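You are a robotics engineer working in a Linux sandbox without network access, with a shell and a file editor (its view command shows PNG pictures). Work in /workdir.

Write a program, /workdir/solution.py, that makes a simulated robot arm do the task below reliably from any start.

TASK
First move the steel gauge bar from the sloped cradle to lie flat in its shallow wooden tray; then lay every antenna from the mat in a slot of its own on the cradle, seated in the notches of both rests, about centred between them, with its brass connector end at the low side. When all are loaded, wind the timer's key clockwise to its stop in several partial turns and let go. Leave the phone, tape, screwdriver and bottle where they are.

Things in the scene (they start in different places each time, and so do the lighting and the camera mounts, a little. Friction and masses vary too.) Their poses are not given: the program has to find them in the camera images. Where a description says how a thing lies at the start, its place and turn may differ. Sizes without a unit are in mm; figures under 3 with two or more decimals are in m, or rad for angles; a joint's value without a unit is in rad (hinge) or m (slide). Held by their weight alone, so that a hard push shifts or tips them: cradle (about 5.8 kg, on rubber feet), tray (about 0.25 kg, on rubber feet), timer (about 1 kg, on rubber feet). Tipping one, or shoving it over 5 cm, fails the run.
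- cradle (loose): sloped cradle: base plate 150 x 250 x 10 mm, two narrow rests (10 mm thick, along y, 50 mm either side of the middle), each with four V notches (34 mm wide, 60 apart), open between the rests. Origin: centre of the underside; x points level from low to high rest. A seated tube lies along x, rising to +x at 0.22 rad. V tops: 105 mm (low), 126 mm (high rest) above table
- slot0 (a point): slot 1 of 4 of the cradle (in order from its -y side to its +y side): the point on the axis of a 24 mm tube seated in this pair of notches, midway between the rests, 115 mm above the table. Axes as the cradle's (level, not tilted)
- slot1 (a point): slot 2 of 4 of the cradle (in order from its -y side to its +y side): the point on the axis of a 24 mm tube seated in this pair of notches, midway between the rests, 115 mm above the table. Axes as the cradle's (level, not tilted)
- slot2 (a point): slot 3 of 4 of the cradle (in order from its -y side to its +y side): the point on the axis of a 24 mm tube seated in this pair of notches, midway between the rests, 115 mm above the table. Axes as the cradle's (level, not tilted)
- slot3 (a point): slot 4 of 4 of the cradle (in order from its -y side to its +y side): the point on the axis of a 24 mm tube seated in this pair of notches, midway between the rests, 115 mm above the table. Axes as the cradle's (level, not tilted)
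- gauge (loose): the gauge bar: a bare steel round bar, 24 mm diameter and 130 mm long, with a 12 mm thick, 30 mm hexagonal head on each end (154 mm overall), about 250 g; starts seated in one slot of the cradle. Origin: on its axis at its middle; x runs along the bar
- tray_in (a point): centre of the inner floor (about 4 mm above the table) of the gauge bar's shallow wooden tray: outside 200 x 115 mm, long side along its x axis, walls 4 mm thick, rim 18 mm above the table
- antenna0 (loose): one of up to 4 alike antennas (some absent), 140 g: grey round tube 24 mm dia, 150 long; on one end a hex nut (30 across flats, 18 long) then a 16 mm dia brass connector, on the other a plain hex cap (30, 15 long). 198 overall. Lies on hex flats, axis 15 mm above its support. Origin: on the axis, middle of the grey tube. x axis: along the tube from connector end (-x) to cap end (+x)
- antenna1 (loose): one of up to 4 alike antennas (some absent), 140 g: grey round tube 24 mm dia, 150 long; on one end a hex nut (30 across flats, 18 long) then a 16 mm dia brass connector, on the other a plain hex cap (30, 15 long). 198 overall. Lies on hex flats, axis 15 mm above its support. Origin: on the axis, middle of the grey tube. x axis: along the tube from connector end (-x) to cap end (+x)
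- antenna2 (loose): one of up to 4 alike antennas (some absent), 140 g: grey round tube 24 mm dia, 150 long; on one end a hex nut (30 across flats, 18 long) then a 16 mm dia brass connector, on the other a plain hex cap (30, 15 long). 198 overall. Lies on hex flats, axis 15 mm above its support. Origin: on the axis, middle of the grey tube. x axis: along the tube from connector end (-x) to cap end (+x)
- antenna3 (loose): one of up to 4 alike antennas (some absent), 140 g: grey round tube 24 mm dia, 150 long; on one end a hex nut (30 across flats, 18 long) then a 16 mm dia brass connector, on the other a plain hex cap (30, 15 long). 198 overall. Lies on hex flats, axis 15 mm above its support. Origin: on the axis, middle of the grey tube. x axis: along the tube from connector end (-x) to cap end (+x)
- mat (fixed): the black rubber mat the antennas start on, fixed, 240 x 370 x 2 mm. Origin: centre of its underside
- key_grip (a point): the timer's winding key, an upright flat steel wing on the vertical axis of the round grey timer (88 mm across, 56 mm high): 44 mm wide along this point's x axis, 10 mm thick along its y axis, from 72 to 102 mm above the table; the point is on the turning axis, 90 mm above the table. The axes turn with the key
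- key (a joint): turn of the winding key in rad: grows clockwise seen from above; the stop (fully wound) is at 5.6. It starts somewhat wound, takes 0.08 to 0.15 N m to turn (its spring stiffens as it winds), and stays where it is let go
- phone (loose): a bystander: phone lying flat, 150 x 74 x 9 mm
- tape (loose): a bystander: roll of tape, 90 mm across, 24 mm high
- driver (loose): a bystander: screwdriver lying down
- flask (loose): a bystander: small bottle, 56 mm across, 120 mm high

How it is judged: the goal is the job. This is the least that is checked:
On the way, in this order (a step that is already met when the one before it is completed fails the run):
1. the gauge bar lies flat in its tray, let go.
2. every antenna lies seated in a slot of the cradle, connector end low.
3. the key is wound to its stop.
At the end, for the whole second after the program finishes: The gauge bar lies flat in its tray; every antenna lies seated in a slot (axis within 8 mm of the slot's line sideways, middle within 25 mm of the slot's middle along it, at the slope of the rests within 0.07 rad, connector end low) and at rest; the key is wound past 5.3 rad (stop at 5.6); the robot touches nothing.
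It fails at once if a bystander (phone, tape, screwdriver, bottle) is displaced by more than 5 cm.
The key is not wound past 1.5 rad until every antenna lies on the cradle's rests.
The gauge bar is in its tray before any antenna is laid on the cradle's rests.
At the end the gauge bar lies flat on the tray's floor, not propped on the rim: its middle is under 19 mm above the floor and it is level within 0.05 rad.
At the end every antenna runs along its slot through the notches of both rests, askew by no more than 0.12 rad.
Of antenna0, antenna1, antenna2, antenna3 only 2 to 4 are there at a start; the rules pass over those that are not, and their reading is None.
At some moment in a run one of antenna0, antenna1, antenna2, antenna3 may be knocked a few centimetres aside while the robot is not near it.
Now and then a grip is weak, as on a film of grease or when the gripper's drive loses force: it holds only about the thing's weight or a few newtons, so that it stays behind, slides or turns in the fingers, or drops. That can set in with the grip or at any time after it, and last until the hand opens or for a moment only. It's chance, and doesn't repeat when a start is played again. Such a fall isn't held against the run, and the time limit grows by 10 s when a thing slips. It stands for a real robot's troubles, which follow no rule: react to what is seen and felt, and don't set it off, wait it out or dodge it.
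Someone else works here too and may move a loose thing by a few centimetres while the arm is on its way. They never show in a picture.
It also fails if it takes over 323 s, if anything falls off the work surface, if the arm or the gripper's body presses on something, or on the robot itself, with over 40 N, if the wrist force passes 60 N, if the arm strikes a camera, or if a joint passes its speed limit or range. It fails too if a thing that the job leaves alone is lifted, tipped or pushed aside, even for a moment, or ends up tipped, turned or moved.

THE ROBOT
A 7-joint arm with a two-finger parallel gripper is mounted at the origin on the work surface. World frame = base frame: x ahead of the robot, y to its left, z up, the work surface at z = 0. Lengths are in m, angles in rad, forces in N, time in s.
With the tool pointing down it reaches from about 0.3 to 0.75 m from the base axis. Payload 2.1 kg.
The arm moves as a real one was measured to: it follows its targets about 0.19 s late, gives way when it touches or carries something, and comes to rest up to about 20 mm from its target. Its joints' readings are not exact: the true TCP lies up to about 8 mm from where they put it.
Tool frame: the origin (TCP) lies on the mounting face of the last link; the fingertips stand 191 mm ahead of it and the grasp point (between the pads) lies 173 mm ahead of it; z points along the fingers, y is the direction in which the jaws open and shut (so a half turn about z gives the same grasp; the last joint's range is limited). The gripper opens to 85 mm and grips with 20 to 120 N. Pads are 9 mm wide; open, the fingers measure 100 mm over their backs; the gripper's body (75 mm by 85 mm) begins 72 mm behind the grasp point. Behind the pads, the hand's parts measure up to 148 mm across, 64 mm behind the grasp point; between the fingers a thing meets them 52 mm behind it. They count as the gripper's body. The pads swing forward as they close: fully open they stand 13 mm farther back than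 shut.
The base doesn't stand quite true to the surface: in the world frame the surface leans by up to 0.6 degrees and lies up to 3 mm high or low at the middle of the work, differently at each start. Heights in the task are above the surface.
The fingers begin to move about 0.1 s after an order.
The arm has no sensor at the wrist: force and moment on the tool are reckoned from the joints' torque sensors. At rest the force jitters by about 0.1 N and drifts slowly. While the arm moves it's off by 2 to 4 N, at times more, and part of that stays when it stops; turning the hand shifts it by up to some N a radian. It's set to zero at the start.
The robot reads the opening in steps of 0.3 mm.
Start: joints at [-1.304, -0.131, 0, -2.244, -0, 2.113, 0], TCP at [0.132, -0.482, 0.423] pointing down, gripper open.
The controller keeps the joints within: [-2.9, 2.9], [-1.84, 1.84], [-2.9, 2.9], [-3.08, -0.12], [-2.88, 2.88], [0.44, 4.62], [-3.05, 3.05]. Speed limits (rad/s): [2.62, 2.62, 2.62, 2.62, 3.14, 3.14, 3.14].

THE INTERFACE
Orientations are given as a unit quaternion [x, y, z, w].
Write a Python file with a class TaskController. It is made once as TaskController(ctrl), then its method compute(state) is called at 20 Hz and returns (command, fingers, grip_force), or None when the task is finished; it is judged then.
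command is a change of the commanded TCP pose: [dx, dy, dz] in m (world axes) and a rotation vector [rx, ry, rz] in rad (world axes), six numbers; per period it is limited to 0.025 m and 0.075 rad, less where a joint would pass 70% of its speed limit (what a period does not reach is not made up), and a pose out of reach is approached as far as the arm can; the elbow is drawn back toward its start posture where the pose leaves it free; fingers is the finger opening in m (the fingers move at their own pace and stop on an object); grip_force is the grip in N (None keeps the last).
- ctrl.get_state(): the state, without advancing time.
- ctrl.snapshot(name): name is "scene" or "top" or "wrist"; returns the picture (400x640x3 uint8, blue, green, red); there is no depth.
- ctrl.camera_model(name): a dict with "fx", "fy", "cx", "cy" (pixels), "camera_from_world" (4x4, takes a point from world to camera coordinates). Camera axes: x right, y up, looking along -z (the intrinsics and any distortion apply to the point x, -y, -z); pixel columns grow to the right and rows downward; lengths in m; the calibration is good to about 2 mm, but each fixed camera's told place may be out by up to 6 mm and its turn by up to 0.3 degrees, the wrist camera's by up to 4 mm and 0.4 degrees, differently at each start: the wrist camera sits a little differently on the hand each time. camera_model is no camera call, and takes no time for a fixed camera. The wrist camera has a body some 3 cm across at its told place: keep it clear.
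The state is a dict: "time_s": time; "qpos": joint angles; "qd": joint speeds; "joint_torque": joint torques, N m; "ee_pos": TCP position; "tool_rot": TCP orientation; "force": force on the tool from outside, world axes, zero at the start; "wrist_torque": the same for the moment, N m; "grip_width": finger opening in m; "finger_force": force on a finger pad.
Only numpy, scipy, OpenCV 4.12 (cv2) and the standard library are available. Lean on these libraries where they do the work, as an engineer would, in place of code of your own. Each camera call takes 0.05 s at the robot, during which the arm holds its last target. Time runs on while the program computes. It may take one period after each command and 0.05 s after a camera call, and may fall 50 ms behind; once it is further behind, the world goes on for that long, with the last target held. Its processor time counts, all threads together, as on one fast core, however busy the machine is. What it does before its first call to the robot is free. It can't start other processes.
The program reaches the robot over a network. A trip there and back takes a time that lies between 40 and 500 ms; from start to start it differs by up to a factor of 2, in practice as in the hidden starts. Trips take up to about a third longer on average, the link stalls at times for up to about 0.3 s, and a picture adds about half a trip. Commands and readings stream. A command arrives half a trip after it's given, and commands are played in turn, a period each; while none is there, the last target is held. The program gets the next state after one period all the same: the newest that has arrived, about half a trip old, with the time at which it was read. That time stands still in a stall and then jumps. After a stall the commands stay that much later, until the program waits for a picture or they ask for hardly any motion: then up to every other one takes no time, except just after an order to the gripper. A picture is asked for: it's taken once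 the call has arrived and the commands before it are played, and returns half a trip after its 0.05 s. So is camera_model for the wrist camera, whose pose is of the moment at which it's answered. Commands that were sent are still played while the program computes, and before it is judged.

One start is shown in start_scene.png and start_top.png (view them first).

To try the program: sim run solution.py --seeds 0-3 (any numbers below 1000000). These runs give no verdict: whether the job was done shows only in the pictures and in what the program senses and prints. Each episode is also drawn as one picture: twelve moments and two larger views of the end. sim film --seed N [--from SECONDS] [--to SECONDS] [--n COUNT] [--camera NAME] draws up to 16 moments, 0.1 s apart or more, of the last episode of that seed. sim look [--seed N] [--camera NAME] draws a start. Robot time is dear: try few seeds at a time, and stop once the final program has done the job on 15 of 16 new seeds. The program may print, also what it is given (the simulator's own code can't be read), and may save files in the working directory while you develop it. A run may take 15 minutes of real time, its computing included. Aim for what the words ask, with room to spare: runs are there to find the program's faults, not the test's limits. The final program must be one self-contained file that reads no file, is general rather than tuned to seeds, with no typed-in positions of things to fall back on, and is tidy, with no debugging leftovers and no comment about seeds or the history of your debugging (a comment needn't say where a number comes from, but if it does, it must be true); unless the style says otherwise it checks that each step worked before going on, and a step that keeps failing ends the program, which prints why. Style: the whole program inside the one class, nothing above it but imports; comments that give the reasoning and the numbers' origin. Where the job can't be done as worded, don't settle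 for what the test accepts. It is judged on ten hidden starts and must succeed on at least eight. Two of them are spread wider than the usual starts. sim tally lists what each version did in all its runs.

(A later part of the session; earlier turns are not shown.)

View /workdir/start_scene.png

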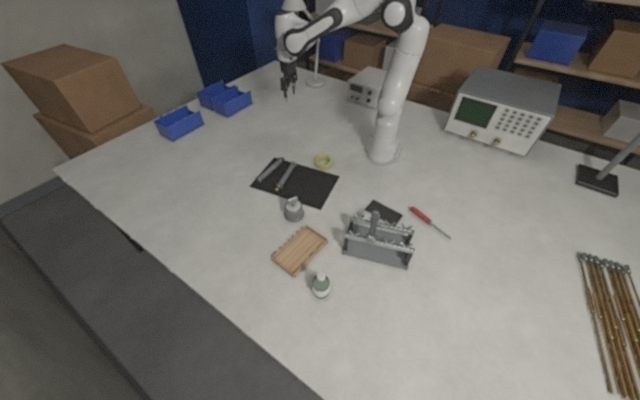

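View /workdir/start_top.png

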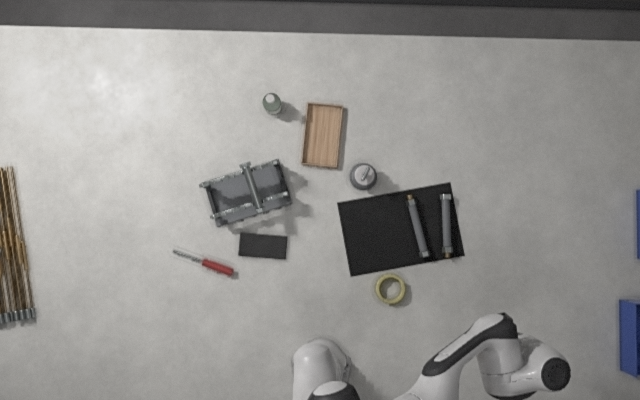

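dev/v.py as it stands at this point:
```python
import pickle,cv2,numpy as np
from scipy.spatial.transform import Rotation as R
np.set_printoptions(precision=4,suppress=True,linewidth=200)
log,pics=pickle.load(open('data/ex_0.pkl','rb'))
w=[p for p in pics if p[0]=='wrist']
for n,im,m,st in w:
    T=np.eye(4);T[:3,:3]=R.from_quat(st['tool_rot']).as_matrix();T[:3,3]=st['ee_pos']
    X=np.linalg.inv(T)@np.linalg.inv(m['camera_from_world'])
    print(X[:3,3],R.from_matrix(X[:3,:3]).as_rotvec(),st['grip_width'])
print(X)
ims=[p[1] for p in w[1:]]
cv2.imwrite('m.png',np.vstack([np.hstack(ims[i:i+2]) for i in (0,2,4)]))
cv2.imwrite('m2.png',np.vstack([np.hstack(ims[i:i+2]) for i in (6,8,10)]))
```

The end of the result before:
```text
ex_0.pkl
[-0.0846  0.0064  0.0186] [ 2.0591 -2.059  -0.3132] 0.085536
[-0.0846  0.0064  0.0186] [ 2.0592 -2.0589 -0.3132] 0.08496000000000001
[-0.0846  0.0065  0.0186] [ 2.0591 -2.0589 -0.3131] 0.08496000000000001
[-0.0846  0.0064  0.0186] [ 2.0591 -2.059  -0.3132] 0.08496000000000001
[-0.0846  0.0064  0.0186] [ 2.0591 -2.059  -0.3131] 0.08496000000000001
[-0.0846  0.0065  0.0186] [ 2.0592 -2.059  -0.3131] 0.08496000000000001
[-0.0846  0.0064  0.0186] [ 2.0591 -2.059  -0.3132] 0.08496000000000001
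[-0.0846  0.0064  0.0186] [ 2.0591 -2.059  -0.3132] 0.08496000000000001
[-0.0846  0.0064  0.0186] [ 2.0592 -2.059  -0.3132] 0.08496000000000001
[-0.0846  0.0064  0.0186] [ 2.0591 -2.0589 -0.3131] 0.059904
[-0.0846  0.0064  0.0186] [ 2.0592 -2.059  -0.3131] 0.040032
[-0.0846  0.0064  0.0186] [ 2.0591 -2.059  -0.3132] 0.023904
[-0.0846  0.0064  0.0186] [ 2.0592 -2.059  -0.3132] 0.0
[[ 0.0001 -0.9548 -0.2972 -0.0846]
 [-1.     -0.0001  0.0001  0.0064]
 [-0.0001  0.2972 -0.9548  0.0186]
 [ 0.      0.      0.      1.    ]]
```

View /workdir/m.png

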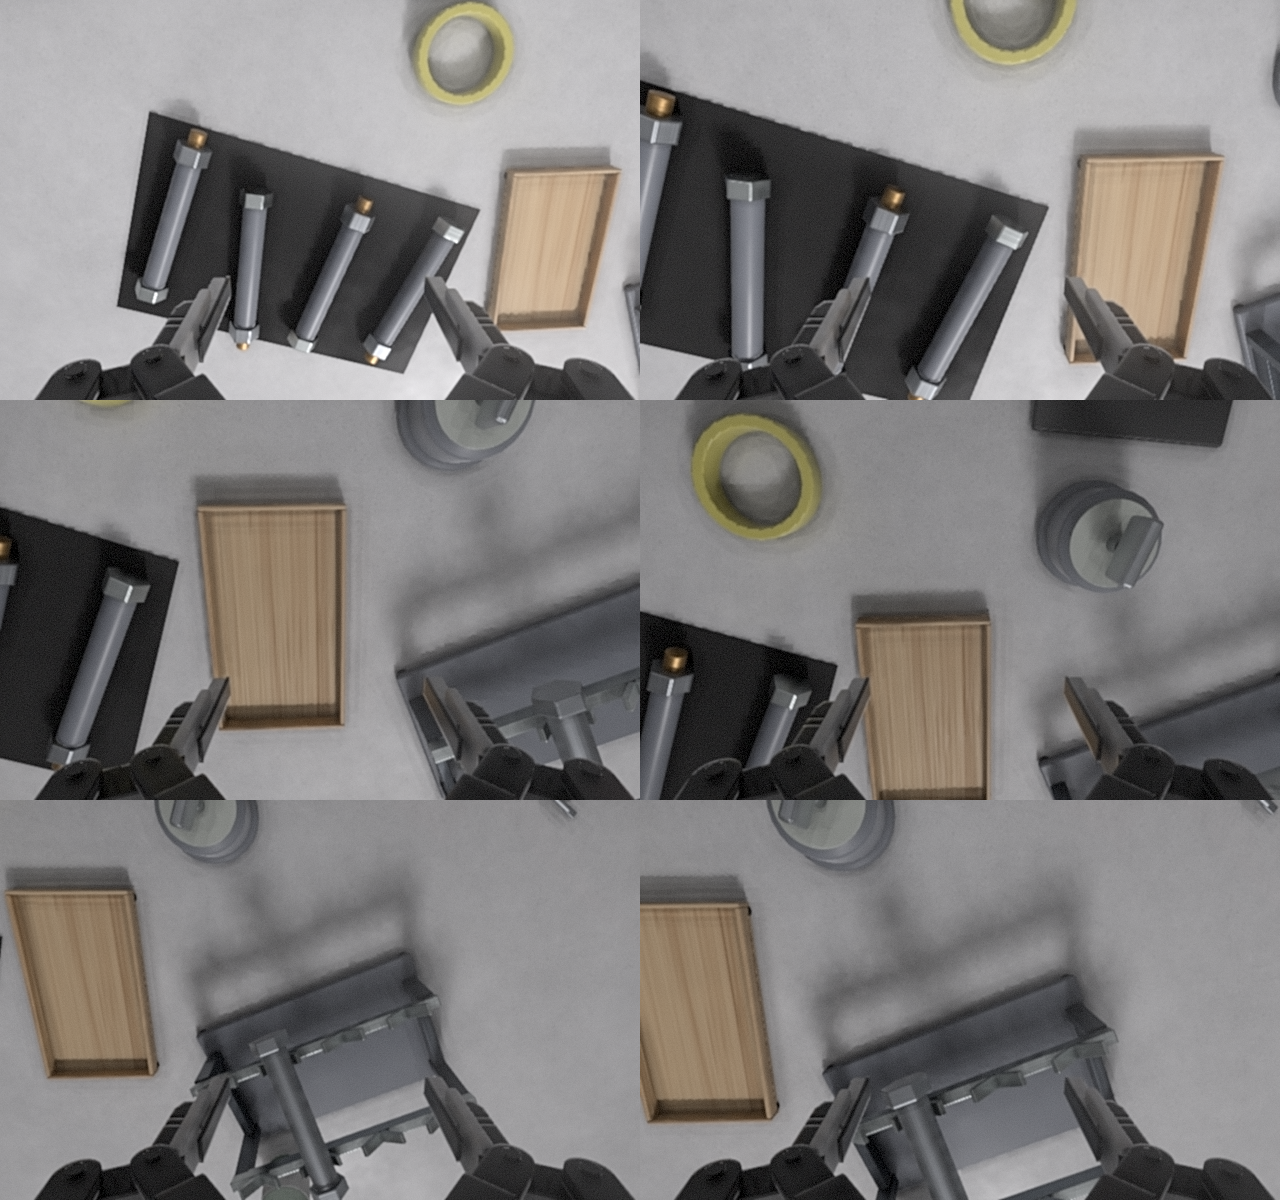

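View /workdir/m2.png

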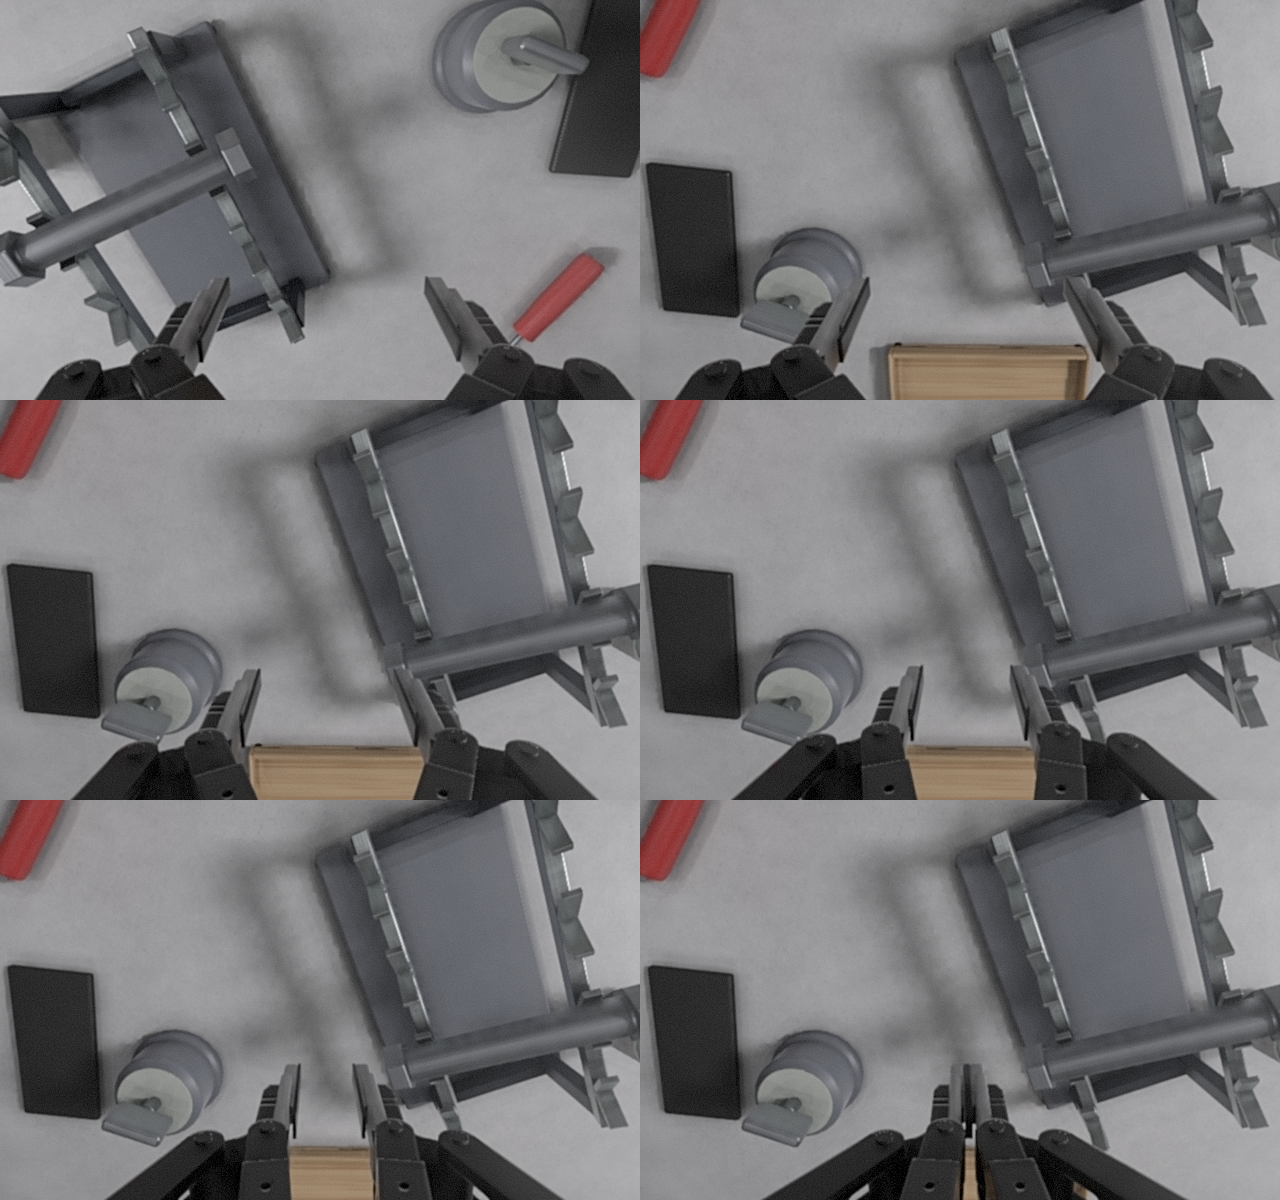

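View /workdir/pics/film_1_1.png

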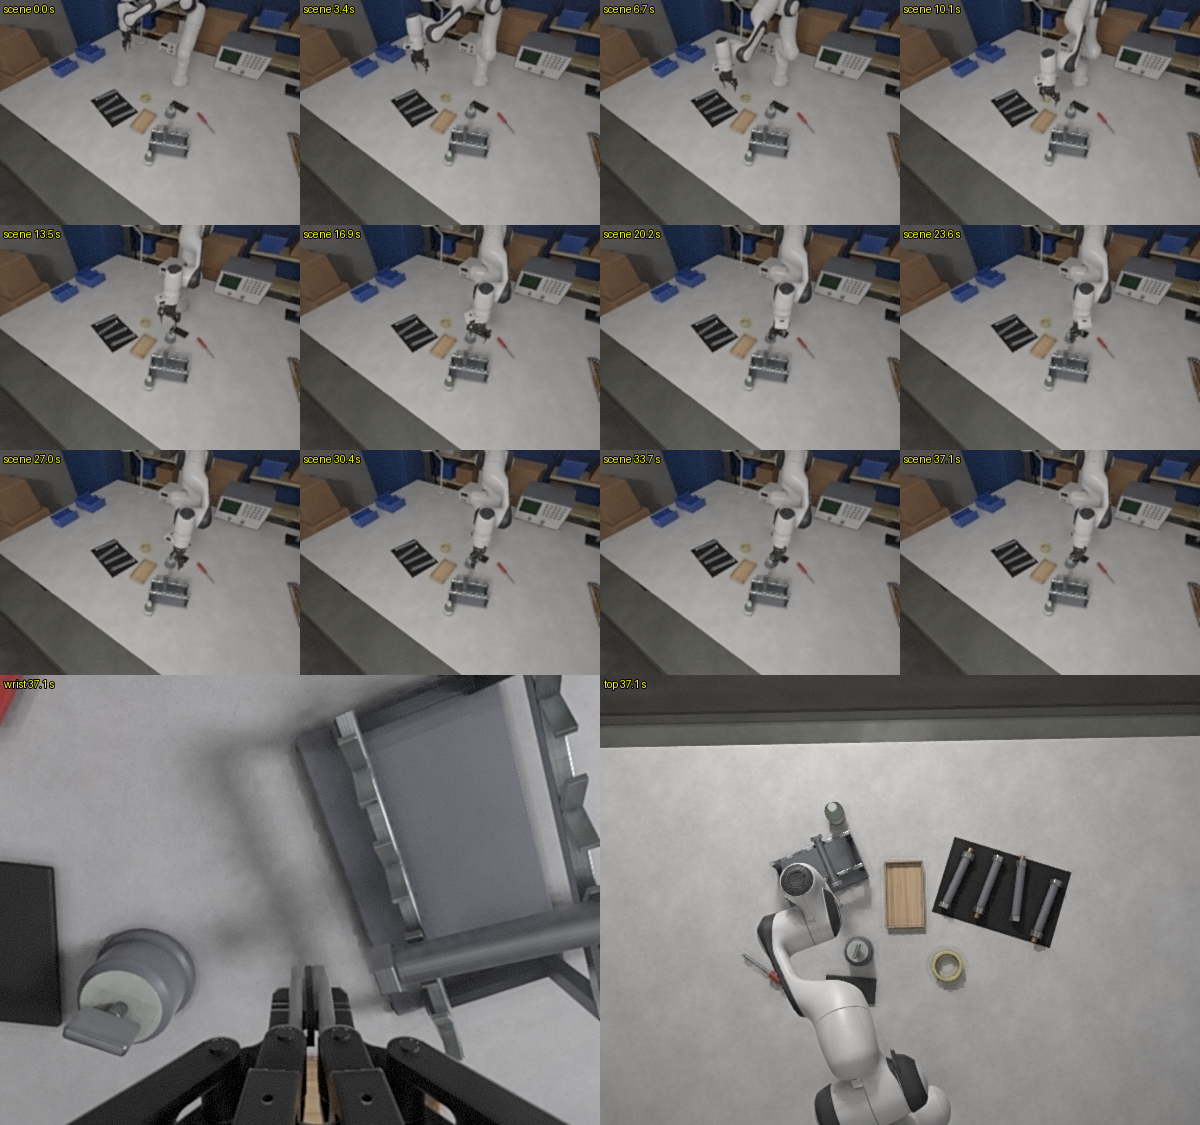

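```bash
cd /workdir; cat > dev/v.py <<'E'
import pickle,cv2,numpy as np
log,pics=pickle.load(open('data/ex_0.pkl','rb'))
w=[p[1] for p in pics if p[0]=='wrist']
def z(im,x,y,W,H,k): return cv2.resize(cv2.convertScaleAbs(im[y:y+H,x:x+W],alpha=1.6),None,fx=k,fy=k,interpolation=cv2.INTER_CUBIC)
cv2.imwrite('m.png',z(w[7],0,0,640,400,2.4))
cv2.imwrite('m2.png',z(w[12],80,0,560,400,2.6))
sc=cv2.imread('start_scene.png');tp=pics[0][1]
cv2.imwrite('m3.png',np.vstack([cv2.resize(sc[180:300,260:440],None,fx=7,fy=7,interpolation=cv2.INTER_CUBIC),cv2.resize(tp[90:270,190:505],None,fx=4,fy=4,interpolation=cv2.INTER_CUBIC)]))
E
python3 dev/v.py
```

View /workdir/m.png

View /workdir/m2.png

View /workdir/m3.png

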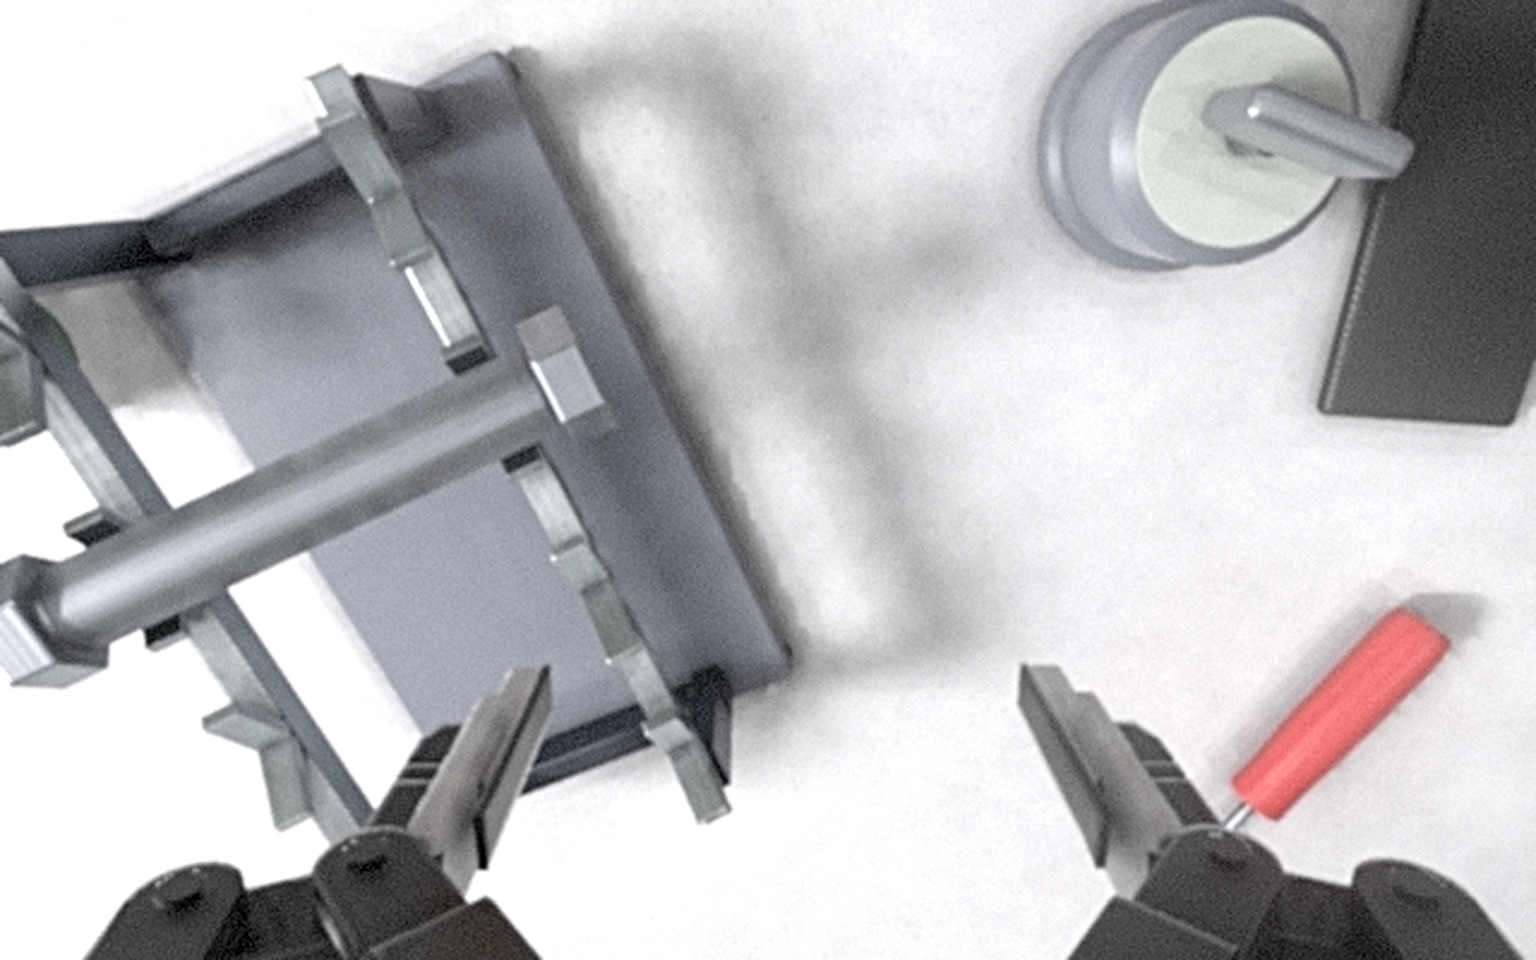

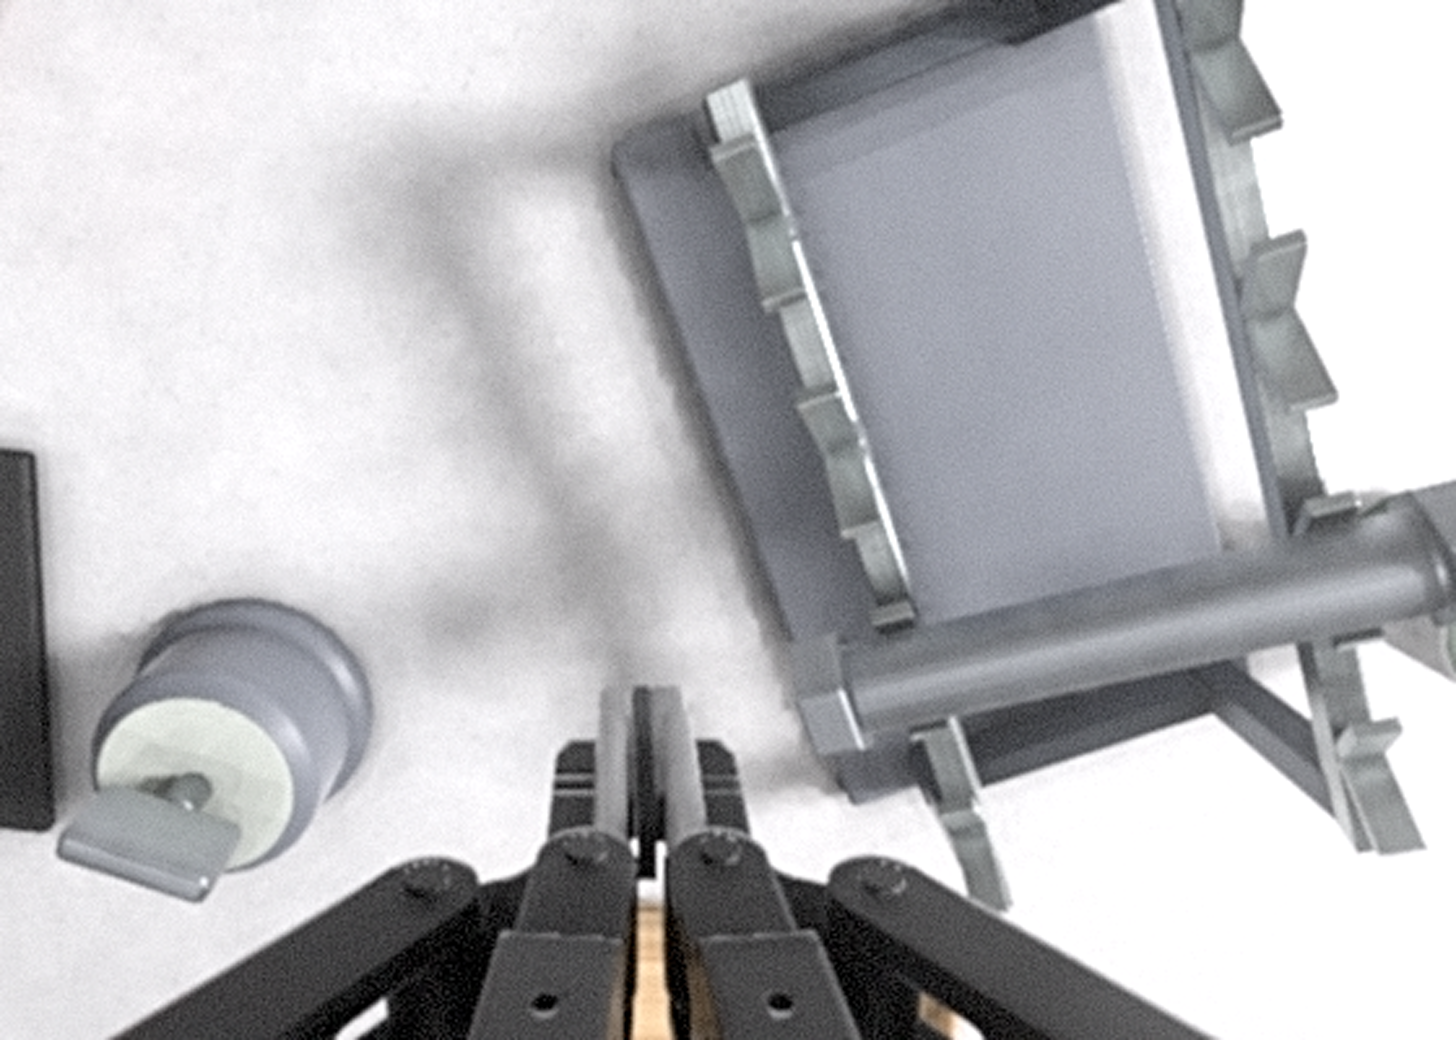

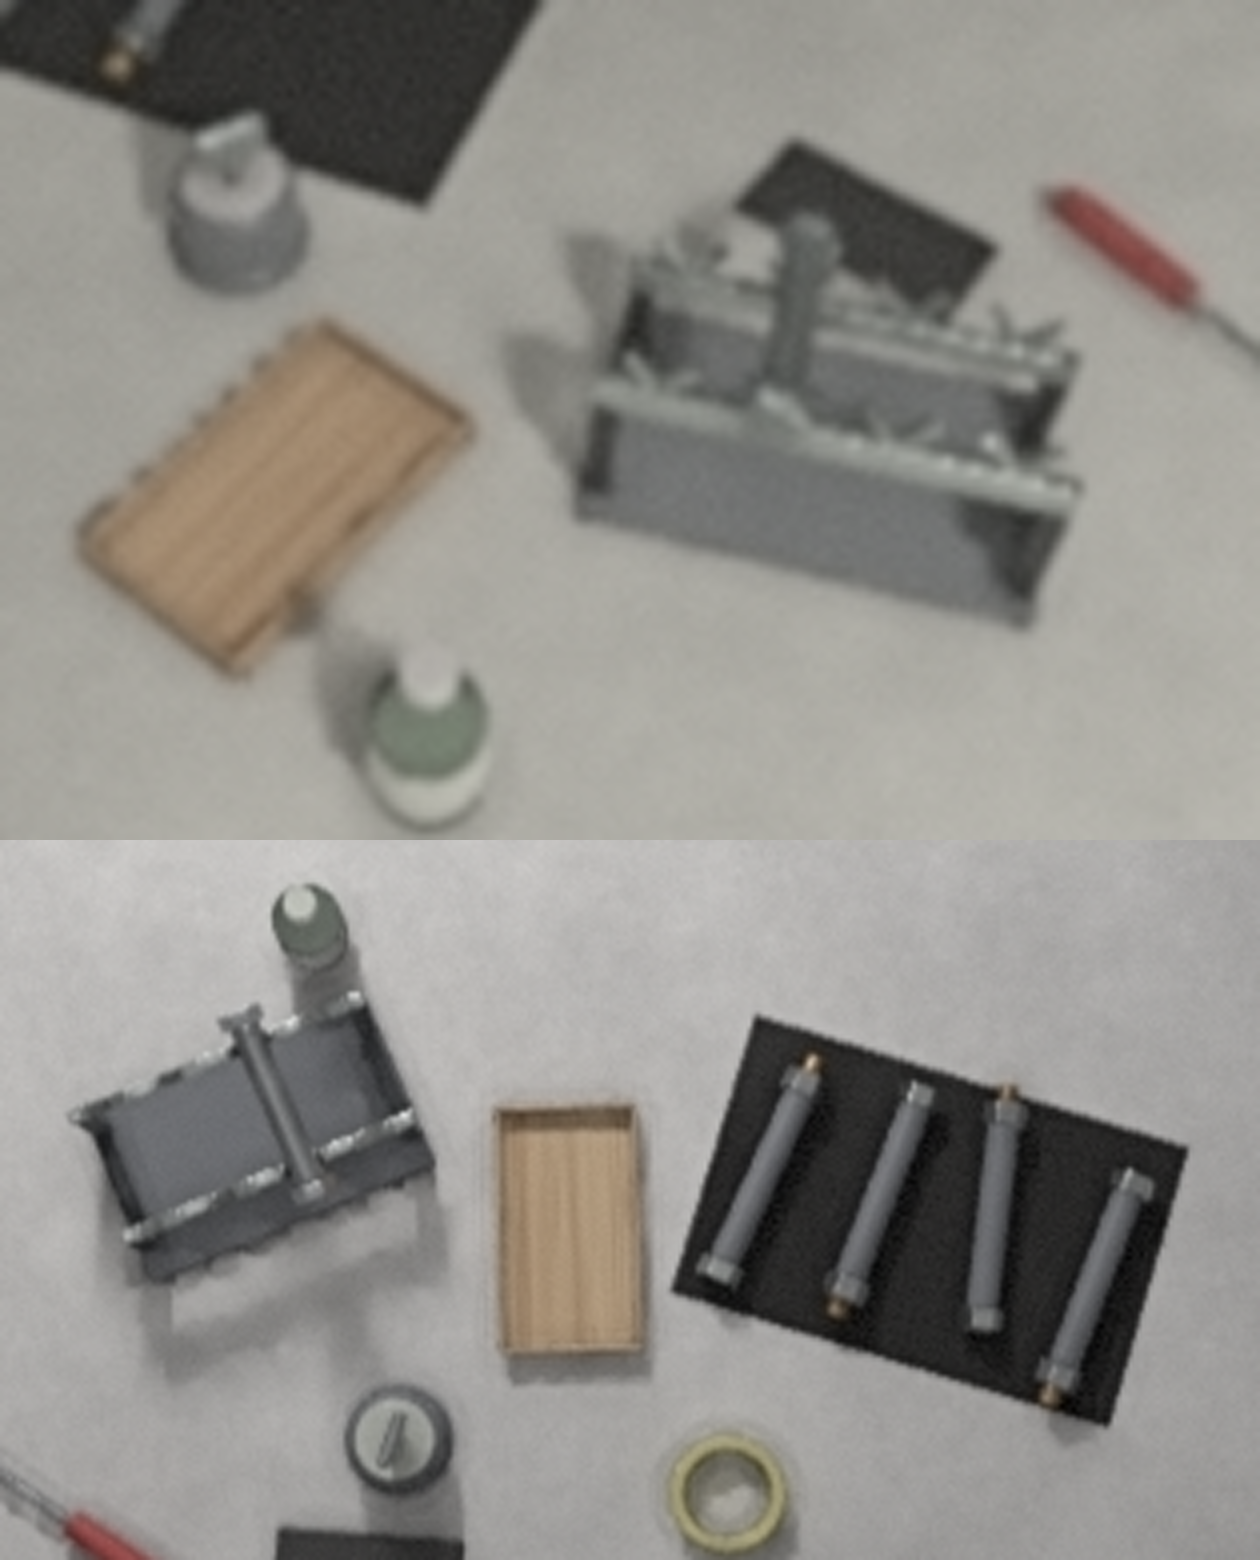

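```bash
cd /workdir; cat > dev/v.py <<'E'
import pickle,cv2,numpy as np
from scipy.spatial.transform import Rotation as R
np.set_printoptions(precision=1,suppress=True,linewidth=220)
log,pics=pickle.load(open('data/ex_0.pkl','rb'))
for st,p,q,g in log[0:520:5]:
    Rm=R.from_quat(st['tool_rot']);Rc=R.from_quat(q)
    gm=st['ee_pos']+Rm.apply([0,0,.173]);gc=p+Rc.apply([0,0,.173])
    print('%.2f'%st['time_s'],gc*1e3,(gm-gc)*1e3,(Rm*Rc.inv()).as_rotvec()*1e3,st['force'],st['wrist_torque']*100,st['qd']*10)
E
python3 dev/v.py
```

```text
0.05 [ 132.2 -481.9  246.6] [-0.4 -0.2 -0. ] [-0.   0.  -1.6] [-0.   0.   0.1] [ 0.9  0.1 -0.2] [-0.  0. -0.  0.  0.  0.  0.]
0.93 [ 144.9 -474.6  247.9] [-13.1  -7.5  -1.3] [  0.2   0.2 -53.9] [-0.1  0.2  0.1] [ 0.7 -0.2  0.3] [ 0.  0. -0. -0.  0. -0. -0.]
1.18 [ 172.6 -458.7  250.5] [-34.1 -21.5  -3.9] [   0.4    1.1 -145.6] [-0.1  1.4  0.4] [-1.5  3.9  4.1] [ 0.9  0.   0.6  0.  -0.  -0.  -1.1]
1.43 [ 211.3 -436.5  254.2] [-46.3 -35.   -7.5] [  -0.5    4.1 -208.6] [ 0.1  1.3 -0.3] [3.6 0.9 3.4] [ 1.7 -0.2  1.2 -0.1  0.   0.  -2.1]
1.68 [ 256.8 -410.5  258.6] [-53.5 -43.1  -9.6] [  -6.1    6.7 -247.7] [ 1.   0.9 -0.4] [ 6.9 -1.1 11.7] [ 2.4 -0.8  1.5 -0.4 -0.  -0.  -2.8]
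1.93 [ 305.3 -382.7  263.2] [-56.2 -45.3  -9.4] [ -12.6    3.3 -266.3] [1.7 2.5 0.9] [ 3.2 -5.5 20.3] [ 2.9 -0.5  1.6 -0.   0.3 -0.2 -3.4]
2.17 [ 352.6 -355.7  267.7] [-56.2 -41.  -11.3] [ -14.8   -0.1 -264.2] [ 0.9  2.2 -1.4] [17.9  6.3 15.2] [ 3.1 -0.   1.5  0.1  0.2  0.  -3.5]
2.42 [ 394.6 -331.7  271.7] [-53.9 -32.7  -9.9] [ -20.    -4.  -241.1] [0.7 2.9 0.5] [ 9.  -1.2 20.3] [ 2.9  0.2  1.3  1.1  0.  -0.6 -3.4]
2.67 [ 427.3 -313.   274.8] [-45.  -24.   -5.4] [ -23.1  -10.1 -196.8] [ 1.5  3.7 -0.5] [18.1  6.7 29.6] [ 2.6  1.4  0.9  2.1 -0.  -0.5 -3.1]
2.92 [ 446.6 -302.   276.7] [-28.3 -14.   -4.7] [ -16.8  -14.5 -131.5] [ 0.9  3.6 -0.8] [15.8 10.  29.7] [ 2.   1.7  0.4  2.1 -0.  -0.5 -2.4]
3.17 [ 450. -300.  277.] [-7.1 -2.3 -3.8] [ -9.4 -17.4 -51.1] [1.7 4.  0.6] [ 9.8 -3.  34.3] [ 1.3  1.1  0.   1.4  0.  -0.4 -1.3]
3.42 [ 450. -300.  277.] [ 2.4  2.5 -3.6] [ -5.5 -18.3 -18. ] [0.3 5.  0.4] [12.7  2.7 39.6] [ 0.4  0.2 -0.3  0.3 -0.  -0.1 -0.3]
3.67 [ 450. -300.  277.] [ 2.3  1.6 -3.5] [ -4.5 -18.5 -15.4] [ 1.1  5.  -0.3] [12.7  8.1 43.7] [ 0.7 -0.  -0.7  0.  -0.  -0.  -0.1]
3.92 [ 450. -300.  277.] [ 2.2  1.6 -3.4] [ -3.8 -18.8 -15.2] [ 1.2  5.6 -0.5] [16.   9.6 47.6] [ 0.7 -0.  -0.6 -0.   0.  -0.  -0. ]
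4.17 [ 450. -300.  277.] [ 2.4  1.8 -3.3] [ -3.3 -19.2 -14.7] [ 1.   5.7 -0.8] [16.  12.8 48.4] [ 0.6  0.  -0.6 -0.  -0.  -0.  -0. ]
4.42 [ 450. -300.  277.] [ 2.4  1.8 -3.3] [ -2.9 -19.6 -14.7] [ 0.6  5.5 -1.1] [16.5 15.6 47.2] [ 0.5 -0.  -0.5  0.  -0.  -0.  -0. ]
4.95 [ 452.4 -295.1  272.6] [ 0.  -2.8  1.2] [ -2.1 -20.1 -14.5] [ 0.6  5.3 -0.8] [15.5 13.9 44.6] [ 0.1  0.  -0.1  0.   0.   0.   0. ]
5.20 [ 472.5 -255.   236.5] [-19.3 -41.7  36.7] [ -1.3 -19.3 -11.8] [0.7 4.9 0.8] [ 6.5  5.9 46. ] [ 0.6  0.3 -0.   0.  -0.   0.  -0. ]
5.45 [ 494.8 -210.4  196.4] [-29.  -60.2  57.6] [11.5 -4.3  8.1] [0.2 2.2 1.5] [-3.4  2.2 25.5] [ 2.7  1.4  1.1 -2.3 -0.   3.4  3.5]
5.70 [ 500. -200.  187.] [ -8.3 -18.1  21.5] [17.6  0.3 12.8] [1.1 3.7 0.2] [11.9 -7.2 25.6] [ 2.8  2.3  1.2 -1.8 -0.5  3.7  3.9]
5.95 [ 500. -200.  187.] [ 1.7  6.6 -2.8] [22.2  9.1 17.7] [ 0.6  5.8 -0.3] [16.7 -3.5 40.9] [ 0.1  0.4 -0.  -0.   0.   0.3  0.1]
6.20 [ 500. -200.  187.] [ 0.5  2.6 -3.2] [21.5  8.5 10.1] [-0.2  5.  -0.1] [ 9.8  5.7 40.1] [ 0.2 -0.  -0.5 -0.   0.   0.  -0. ]
6.45 [ 500. -200.  187.] [ 0.3  2.  -3.3] [20.6  8.9  9. ] [-0.3  5.5 -0.1] [12.6  5.1 44.4] [ 0.6  0.  -0.5 -0.  -0.  -0.  -0. ]
6.70 [ 500. -200.  187.] [ 0.4  2.3 -3.4] [19.8  9.3 10. ] [0.6 5.3 0. ] [12.3  3.6 42.8] [ 0.5  0.  -0.5 -0.  -0.   0.  -0. ]
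6.95 [ 500. -200.  187.] [ 0.3  2.1 -3.4] [19.   9.6  9.7] [1.1 5.6 0. ] [12.1  0.8 47.9] [ 0.4  0.  -0.5  0.   0.  -0.  -0. ]
7.47 [ 501.3 -194.9  187. ] [-1.  -3.2 -3.5] [17.8 10.2  9.7] [0.9 5.1 0.1] [12.1  0.6 42.5] [ 0.1  0.  -0.   0.  -0.   0.   0. ]
7.72 [ 513.  -148.1  187. ] [-12.2 -48.7  -3.5] [17.7 10.2 11.8] [1.4 3.9 0.9] [ 1.6 -4.7 40.1] [ 0.6 -0.  -0.  -0.   0.  -0.   0.3]
7.97 [530.3 -78.7 187. ] [-19.  -89.   -3.5] [17.5 11.  10.6] [2.2 2.6 0.7] [-3.4 -6.2 34. ] [3.  0.  1.3 0.  0.  0.  4.3]
8.22 [545.2 -19.  187. ] [-15.6 -76.7  -3.2] [19.1 12.1 11.6] [ 1.8  5.  -0.5] [14.5  0.1 42.7] [ 3.8 -0.   2.2  0.  -0.   0.1  5.8]
8.47 [550.  -0. 187.] [-11.3 -26.7  -2.2] [14.  10.9 14.5] [1.7 5.  0.6] [15.7 -7.7 35.3] [ 3.1  0.   1.1  0.3 -0.4 -0.   4.3]
8.72 [550.  -0. 187.] [-6.4  4.6  0.3] [10.5  5.  17.1] [ 1.1  4.9 -0.4] [20.3  4.4 32.8] [ 0.6  0.2  0.   0.3 -0.   0.   0.5]
8.97 [550.  -0. 187.] [-5.3  1.8 -0.6] [10.8  5.9 10.6] [ 0.6  5.1 -0.4] [12.   4.6 43.4] [ 0.4  0.1 -0.8  0.  -0.   0.   0. ]
9.22 [550.  -0. 187.] [-5.   0.5 -0.9] [9.6 6.3 8.5] [1.6 4.2 0.1] [ 9.8 -2.7 36.4] [ 0.7 -0.  -0.7  0.   0.   0.  -0. ]
9.47 [550.  -0. 187.] [-4.9  1.  -0.9] [8.3 6.3 9.8] [ 1.3  4.4 -0. ] [11.7  0.1 38.1] [ 0.6 -0.  -0.6 -0.   0.  -0.1 -0. ]
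9.72 [550.  -0. 187.] [-4.9  0.6 -1. ] [7.1 6.3 9.4] [1.4 4.8 0.6] [11.2 -6.4 41. ] [ 0.6  0.  -0.6  0.   0.  -0.   0. ]
9.97 [547.7  -0.  187. ] [-2.5  0.4 -1. ] [6.  6.3 9.3] [0.7 4.6 0.2] [11.3 -1.  37.1] [ 0.5  0.  -0.5  0.   0.  -0.   0. ]
10.50 [493.2  -0.  187. ] [52.   0.2 -1. ] [4.9 6.4 9.4] [1.4 4.7 0.7] [11.5 -5.4 40.7] [ 0.2 -0.  -0.2  0.  -0.  -0.   0. ]
10.75 [450.  -0. 187.] [74.4 -1.  -7.1] [-0.3 23.7  8.3] [ 3.1  3.6 -0.5] [ 10.4 -13.4  33.6] [ 0.4 -4.2 -0.5 -5.9  0.2  0.9  0. ]
11.00 [450.  -0. 187.] [20.8 -1.4 -5.9] [-9.  32.   1.7] [ 1.6  4.3 -1. ] [17.7  8.8 41.6] [ 0.6 -5.7 -0.5 -5.5  0.2  0.3  0. ]
11.25 [450.  -0. 187.] [ 2.1 -2.1  1.3] [-14.8  17.5   0.7] [ 1.   3.1 -0.3] [12.2  7.8 27.3] [ 0.3 -0.7 -0.4 -0.6  0.   0.2  0. ]
11.50 [450.  -0. 187.] [ 1.3 -2.6  0.7] [-13.4  16.1  -0.8] [ 2.3  3.1 -0. ] [10.5 -3.6 29.8] [ 0.3  0.  -0.3 -0.   0.   0.  -0. ]
11.75 [450.  -0. 187.] [ 1.3 -2.4  0.7] [-12.   16.   -0.8] [ 2.3  3.2 -0.6] [11.   0.9 31.8] [ 0.3  0.  -0.3 -0.   0.   0.  -0. ]
12.00 [450.  -0. 187.] [ 1.3 -2.1  0.7] [-10.8  15.9  -0.6] [ 2.2  2.6 -0.6] [10.9  1.2 26.8] [ 0.3 -0.  -0.3 -0.  -0.   0.  -0. ]
12.25 [450.  -0. 187.] [ 1.4 -1.9  0.8] [-9.6 15.8 -0.5] [ 2.2  2.6 -0.3] [10.7 -0.4 27.2] [ 0.2  0.  -0.2  0.  -0.   0.   0. ]
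12.78 [460.4  20.8 196.4] [ -9.1 -22.4  -8.6] [-8.3 15.7 -0.3] [1.7 2.8 0.4] [ 7.4 -5.9 26.5] [ 0.1  0.  -0.   0.  -0.  -0.   0. ]
13.03 [485.2  70.4 218.7] [-31.7 -63.3 -29. ] [-8.6 10.9 12.6] [0.6 2.4 0.1] [ 0.9 -0.6 28.5] [1.7 0.  0.3 0.9 0.  0.  1.5]
13.28 [514.8 129.6 245.3] [-39.9 -81.2 -35.2] [-10.5 -20.9  15.8] [ 1.9  4.1 -0.2] [ 8.4  3.1 41.1] [ 2.3  1.7  2.2  4.8  0.  -2.6  4.5]
13.53 [539.6 179.2 267.6] [-37.7 -68.9 -28.8] [ -4.6 -27.9  16.4] [ 2.2  3.8 -0.9] [12.2  9.1 35.3] [ 2.4  3.5  1.7  6.9  0.  -3.4  4.3]
13.78 [550. 200. 277.] [-22.1 -32.8 -14.2] [ 10.5 -24.   15.5] [ 2.7  4.1 -0.9] [16.6  8.4 34.6] [ 2.1  3.8  0.6  6.5 -0.4 -2.9  2.9]
14.03 [550. 200. 277.] [-3.7 -1.1 -2.9] [ 15.2 -19.   16.6] [1.4 4.8 0.2] [17.1  0.6 33.7] [ 0.8  2.   0.   2.8 -0.2 -1.   0.8]
14.28 [550. 200. 277.] [ 1.5  2.4 -3.9] [ 16.5 -14.4  15.6] [1.1 4.8 0.5] [10.1 -4.  40.6] [ 0.4  0.1 -0.6  0.1  0.  -0.1 -0. ]
14.53 [550. 200. 277.] [ 2.   1.1 -3.8] [ 15.  -14.2  13.5] [ 0.2  4.6 -0.4] [11.6  7.3 37.2] [ 0.6  0.  -0.6  0.  -0.  -0.  -0. ]
14.78 [550. 200. 277.] [ 2.1  1.3 -3.7] [ 13.8 -14.8  14. ] [ 0.6  4.9 -0.2] [12.1  6.  40. ] [ 0.5  0.  -0.6 -0.  -0.   0.  -0. ]
15.03 [550. 200. 277.] [ 2.2  1.1 -3.8] [ 12.6 -15.1  13.7] [ 0.5  4.7 -0.2] [12.2  4.1 39.7] [ 0.5 -0.  -0.5  0.  -0.  -0.  -0. ]
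15.28 [550. 200. 277.] [ 2.3  0.9 -3.8] [ 11.5 -15.5  13.5] [ 0.3  4.7 -0.4] [11.7  6.4 37.8] [ 0.5  0.  -0.5  0.   0.   0.   0. ]
15.80 [550. 200. 242.] [ 2.4  0.8 31.1] [ 10.3 -15.9  13.3] [ 0.4  4.3 -0.5] [10.2  7.7 36. ] [ 0.1  0.  -0.1  0.  -0.   0.  -0. ]
16.05 [550. 200. 207.] [ 0.9  0.1 52.9] [ 6.3 -1.5 12.9] [0.9 4.5 2.2] [10.8 -6.1 37.9] [ 0.4  1.5 -0.4 -1.7  0.   2.8 -0. ]
16.30 [550. 200. 207.] [0.5 0.5 6.3] [ 6.1 12.  12.5] [ 1.4  4.8 -1.1] [11.8 -4.2 41. ] [ 0.4  2.  -0.4 -1.2 -0.   2.3 -0. ]
16.55 [550. 200. 207.] [ 0.6  0.6 -5.3] [ 4.  18.9 12.4] [1.1 4.2 0.9] [10.  -9.5 35.4] [ 0.3 -0.1 -0.3 -0.  -0.   0.1  0. ]
16.80 [550. 200. 207.] [ 0.7  0.7 -5.2] [ 3.1 17.7 12.7] [0.7 4.2 1. ] [  9.5 -10.   34. ] [ 0.3 -0.  -0.3  0.   0.   0.  -0. ]
17.05 [550. 200. 207.] [ 0.8  0.5 -5.2] [ 1.9 17.3 12.5] [0.6 4.2 1.1] [10.  -9.5 33.9] [ 0.2  0.  -0.3  0.   0.  -0.  -0. ]
17.30 [550. 200. 207.] [ 0.9  0.3 -5.3] [ 0.9 17.  12.5] [0.4 4.5 1.1] [10.6 -9.2 36.1] [ 0.2  0.  -0.2  0.  -0.   0.  -0. ]
17.55 [550. 200. 207.] [ 1.   0.2 -5.3] [-0.1 16.6 12.4] [0.6 4.6 0.9] [11.6 -8.3 38.5] [ 0.2 -0.  -0.2 -0.   0.   0.   0. ]
18.07 [550. 200. 207.] [ 1.  -0.  -5.3] [ -1.4  16.2 -19.6] [0.6 5.2 1. ] [13.3 -8.7 42.7] [ 0.  0. -0.  0.  0. -0.  0.]
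18.32 [550. 200. 207.] [ 0.8  0.6 -5.3] [  -2.3   15.9 -105.1] [0.6 3.9 1.2] [  9.  -10.1  32.4] [ 0.1 -0.   0.  -0.   0.  -0.  -0.7]
18.57 [550. 200. 207.] [ 0.6  1.5 -5.3] [  -2.9   15.7 -174.2] [ 1.3  4.2 -0.7] [14.1  3.  36.2] [-0.  -0.  -0.  -0.  -0.  -0.  -3.9]
18.82 [550. 200. 207.] [ 0.6  1.5 -5.3] [  -3.1   15.6 -220.7] [1.8 4.3 0.2] [11.4 -5.2 36.8] [ 0.   0.  -0.  -0.   0.   0.  -5.6]
19.07 [550. 200. 207.] [ 0.6  1.5 -5.3] [  -3.4   15.5 -251.9] [ 0.9  3.9 -0.2] [10.3  2.4 31.5] [-0.  -0.   0.   0.  -0.   0.  -6.9]
19.32 [550. 200. 207.] [ 0.6  1.5 -5.3] [  -3.5   15.5 -268.3] [ 0.9  5.1 -0.3] [11.1  3.2 38.8] [-0.   0.  -0.   0.   0.   0.  -7.6]
19.57 [550. 200. 207.] [ 0.6  1.5 -5.3] [  -3.5   15.4 -270. ] [ 0.3  5.4 -0.3] [10.3  4.7 40.2] [-0. -0. -0. -0.  0. -0. -8.]
19.82 [550. 200. 207.] [ 0.6  1.6 -5.3] [  -3.4   15.5 -256.8] [-0.9  4.8 -0.1] [ 8.2  6.1 35.6] [-0.  -0.   0.  -0.   0.  -0.  -7.8]
20.07 [550. 200. 207.] [ 0.5  1.9 -5.3] [  -2.6   15.8 -228.7] [-2.   5.2 -0.4] [ 6.3 11.3 40.8] [-0.1  0.   0.2  0.   0.  -0.  -7.2]
20.32 [550. 200. 207.] [ 0.4  2.  -5.3] [  -1.7   16.  -185.9] [-1.5  6.  -1. ] [ 1.5 12.9 37. ] [-0.1  0.   0.1  0.  -0.  -0.  -6.2]
20.57 [550. 200. 207.] [ 0.4  2.1 -5.3] [  -1.1   16.1 -128.3] [-1.4  4.7  0.6] [ 9.2  4.4 28. ] [-0.   0.   0.  -0.   0.   0.  -4.6]
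20.82 [550. 200. 207.] [ 0.4  2.2 -5.3] [ -0.5  16.1 -57.2] [-2.7  4.6  0.7] [ 9.7  8.  34.4] [ 0.   0.   0.   0.   0.  -0.  -2.6]
21.07 [550. 200. 207.] [ 0.4  2.2 -5.3] [ -0.2  16.2 -19.6] [-2.2  4.7  0.4] [ 6.8  7.3 29.6] [-0.   0.   0.   0.  -0.   0.  -0.5]
21.32 [550. 200. 207.] [ 0.4  2.2 -5.3] [ -0.2  16.2 -15. ] [-1.8  4.8  0. ] [ 5.   7.4 27. ] [-0.   0.  -0.  -0.   0.  -0.  -0.1]
21.57 [550. 200. 207.] [ 0.4  2.2 -5.3] [ -0.1  16.1 -14.3] [-1.8  4.9  0.2] [ 6.1  7.1 26.9] [ 0. -0. -0.  0. -0.  0.  0.]
21.82 [550. 200. 207.] [ 0.4  2.2 -5.3] [ -0.2  16.2 -14. ] [-1.8  4.9  0.2] [ 5.7  7.8 26.3] [-0. -0. -0.  0. -0. -0. -0.]
22.07 [550. 200. 207.] [ 0.5  1.8 -5.3] [ -0.3  16.1 -14. ] [-1.7  5.  -0.1] [ 4.1  6.8 26.6] [ 0.1 -0.  -0.1  0.   0.  -0.  -0.1]
22.32 [550. 200. 207.] [ 0.7  1.3 -5.3] [ -1.   15.9 -13.3] [-1.9  5.   0. ] [ 6.1  6.7 27.6] [ 0.2  0.  -0.2  0.  -0.  -0.  -0. ]
22.85 [550. 200. 207.] [ 0.7  1.3 -5.3] [-1.6 15.6  9.8] [-2.   5.1  0.4] [ 8.7  7.8 28. ] [ 0.1 -0.  -0.1  0.  -0.   0.  -0. ]
23.10 [550. 200. 207.] [ 1.   0.5 -5.4] [-2.1 15.5 61.8] [-2.6  6.5  1.1] [17.3  7.2 37. ] [ 0.2 -0.  -0.3  0.   0.   0.  -0. ]
23.35 [550. 200. 207.] [ 1.5 -1.1 -5.4] [ -2.9  15.2 115.6] [-2.2  5.9  0.7] [13.   6.8 34.3] [ 0.2 -0.  -0.3  0.   0.   0.   2.2]
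23.60 [550. 200. 207.] [ 1.5 -0.9 -5.4] [ -4.   15.  150.3] [-2.   6.9  0. ] [11.1  8.2 37.5] [ 0.4  0.  -0.3  0.  -0.  -0.   3.5]
23.85 [550. 200. 207.] [ 1.5 -1.  -5.4] [ -5.2  14.6 179.6] [-0.6  5.2  0.6] [11.6  3.2 26.5] [ 0.4 -0.  -0.3 -0.   0.   0.   4.4]
24.10 [550. 200. 207.] [ 1.6 -1.3 -5.5] [ -6.7  14.4 205.1] [-2.7  5.1 -0.5] [ 4.1 13.8 43.5] [ 0.4 -0.  -0.4  0.   0.   0.   5.3]
24.35 [550. 200. 207.] [ 1.7 -1.5 -5.5] [ -8.2  14.  226.9] [-1.7  5.9  0.1] [12.9  8.7 44.8] [ 0.4  0.  -0.4 -0.   0.  -0.   6. ]
24.60 [550. 200. 207.] [ 1.7 -1.7 -5.5] [ -9.8  13.8 244.9] [ 0.2  6.2 -0.2] [13.4  4.7 39. ] [ 0.4 -0.  -0.4 -0.   0.   0.   6.6]
24.85 [550. 200. 207.] [ 1.8 -2.  -5.5] [-11.4  13.5 259.2] [-0.   5.   0.6] [13.8 -0.9 37.2] [ 0.4  0.  -0.4  0.   0.  -0.   7.1]
25.10 [550. 200. 207.] [ 1.9 -2.2 -5.5] [-13.1  13.1 269.7] [ 1.7  6.8 -0.1] [17.4 -1.1 50.5] [ 0.4  0.  -0.4  0.  -0.   0.   7.5]
25.35 [550. 200. 207.] [ 2.  -2.5 -5.4] [-14.6  12.8 276.5] [ 0.9  6.2 -0.7] [18.2  7.5 51. ] [ 0.4  0.  -0.4  0.   0.  -0.   7.8]
25.60 [550. 200. 207.] [ 2.1 -2.7 -5.4] [-16.2  12.4 279.4] [1.5 5.4 0.2] [16.9 -2.8 46. ] [ 0.3  0.  -0.3  0.   0.  -0.   7.9]
25.85 [550. 200. 207.] [ 2.2 -2.9 -5.3] [-17.6  12.  278.8] [ 1.5  5.1 -0.7] [18.8  3.9 43. ] [ 0.3 -0.  -0.3 -0.  -0.   0.   8. ]
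26.10 [550. 200. 207.] [ 2.3 -3.2 -5.3] [-19.   11.7 274.4] [ 1.7  3.5 -1.2] [17.9  3.6 33.4] [ 0.3 -0.  -0.3  0.   0.  -0.   7.9]
26.35 [550. 200. 207.] [ 2.4 -3.4 -5.3] [-20.2  11.2 266.3] [ 2.2  3.7 -0.3] [15.5 -5.  36.2] [ 0.2  0.  -0.2  0.  -0.   0.   7.7]
26.60 [550. 200. 207.] [ 2.5 -3.5 -5.2] [-21.3  10.9 254.5] [1.9 3.5 0.2] [12.1 -7.4 30.8] [ 0.2  0.  -0.2 -0.   0.   0.   7.4]
26.85 [550. 200. 207.] [ 2.5 -3.7 -5.2] [-22.1  10.5 239. ] [1.3 2.1 0.3] [ 7.7 -7.4 19. ] [ 0.2  0.  -0.1 -0.  -0.  -0.   7. ]
27.10 [550. 200. 207.] [ 2.6 -3.8 -5.2] [-22.8  10.  219.8] [1.9 1.1 0.2] [  4.9 -10.2  18.4] [ 0.1  0.  -0.1  0.  -0.   0.   6.5]
27.35 [550. 200. 207.] [ 2.6 -3.9 -5.1] [-23.2   9.7 197. ] [0.7 2.2 0.2] [ 8.5 -7.5  8.8] [ 0.1  0.  -0.1  0.   0.  -0.   5.8]
27.60 [550. 200. 207.] [ 2.7 -4.  -5.1] [-23.5   9.3 170.4] [0.4 1.2 0.4] [ 3.6 -6.6  2.5] [ 0.   0.  -0.  -0.  -0.  -0.   5.1]
27.85 [550. 200. 207.] [ 2.7 -4.  -5.1] [-23.6   8.9 140.1] [0.7 1.9 0.1] [ 8.1 -8.1  5.5] [ 0.  -0.   0.   0.   0.   0.   4.2]
28.10 [550. 200. 207.] [ 2.7 -4.  -5.1] [-23.8   8.5 106.1] [1.2 1.  0. ] [ 3.6 -8.8  8.6] [ 0.  -0.   0.   0.  -0.   0.   3.2]
28.35 [550. 200. 207.] [ 2.7 -4.1 -5.1] [-23.9   8.1  68.3] [1.3 0.2 0. ] [ 3.2 -9.6 10.3] [-0.  -0.   0.  -0.  -0.   0.   2.1]
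```

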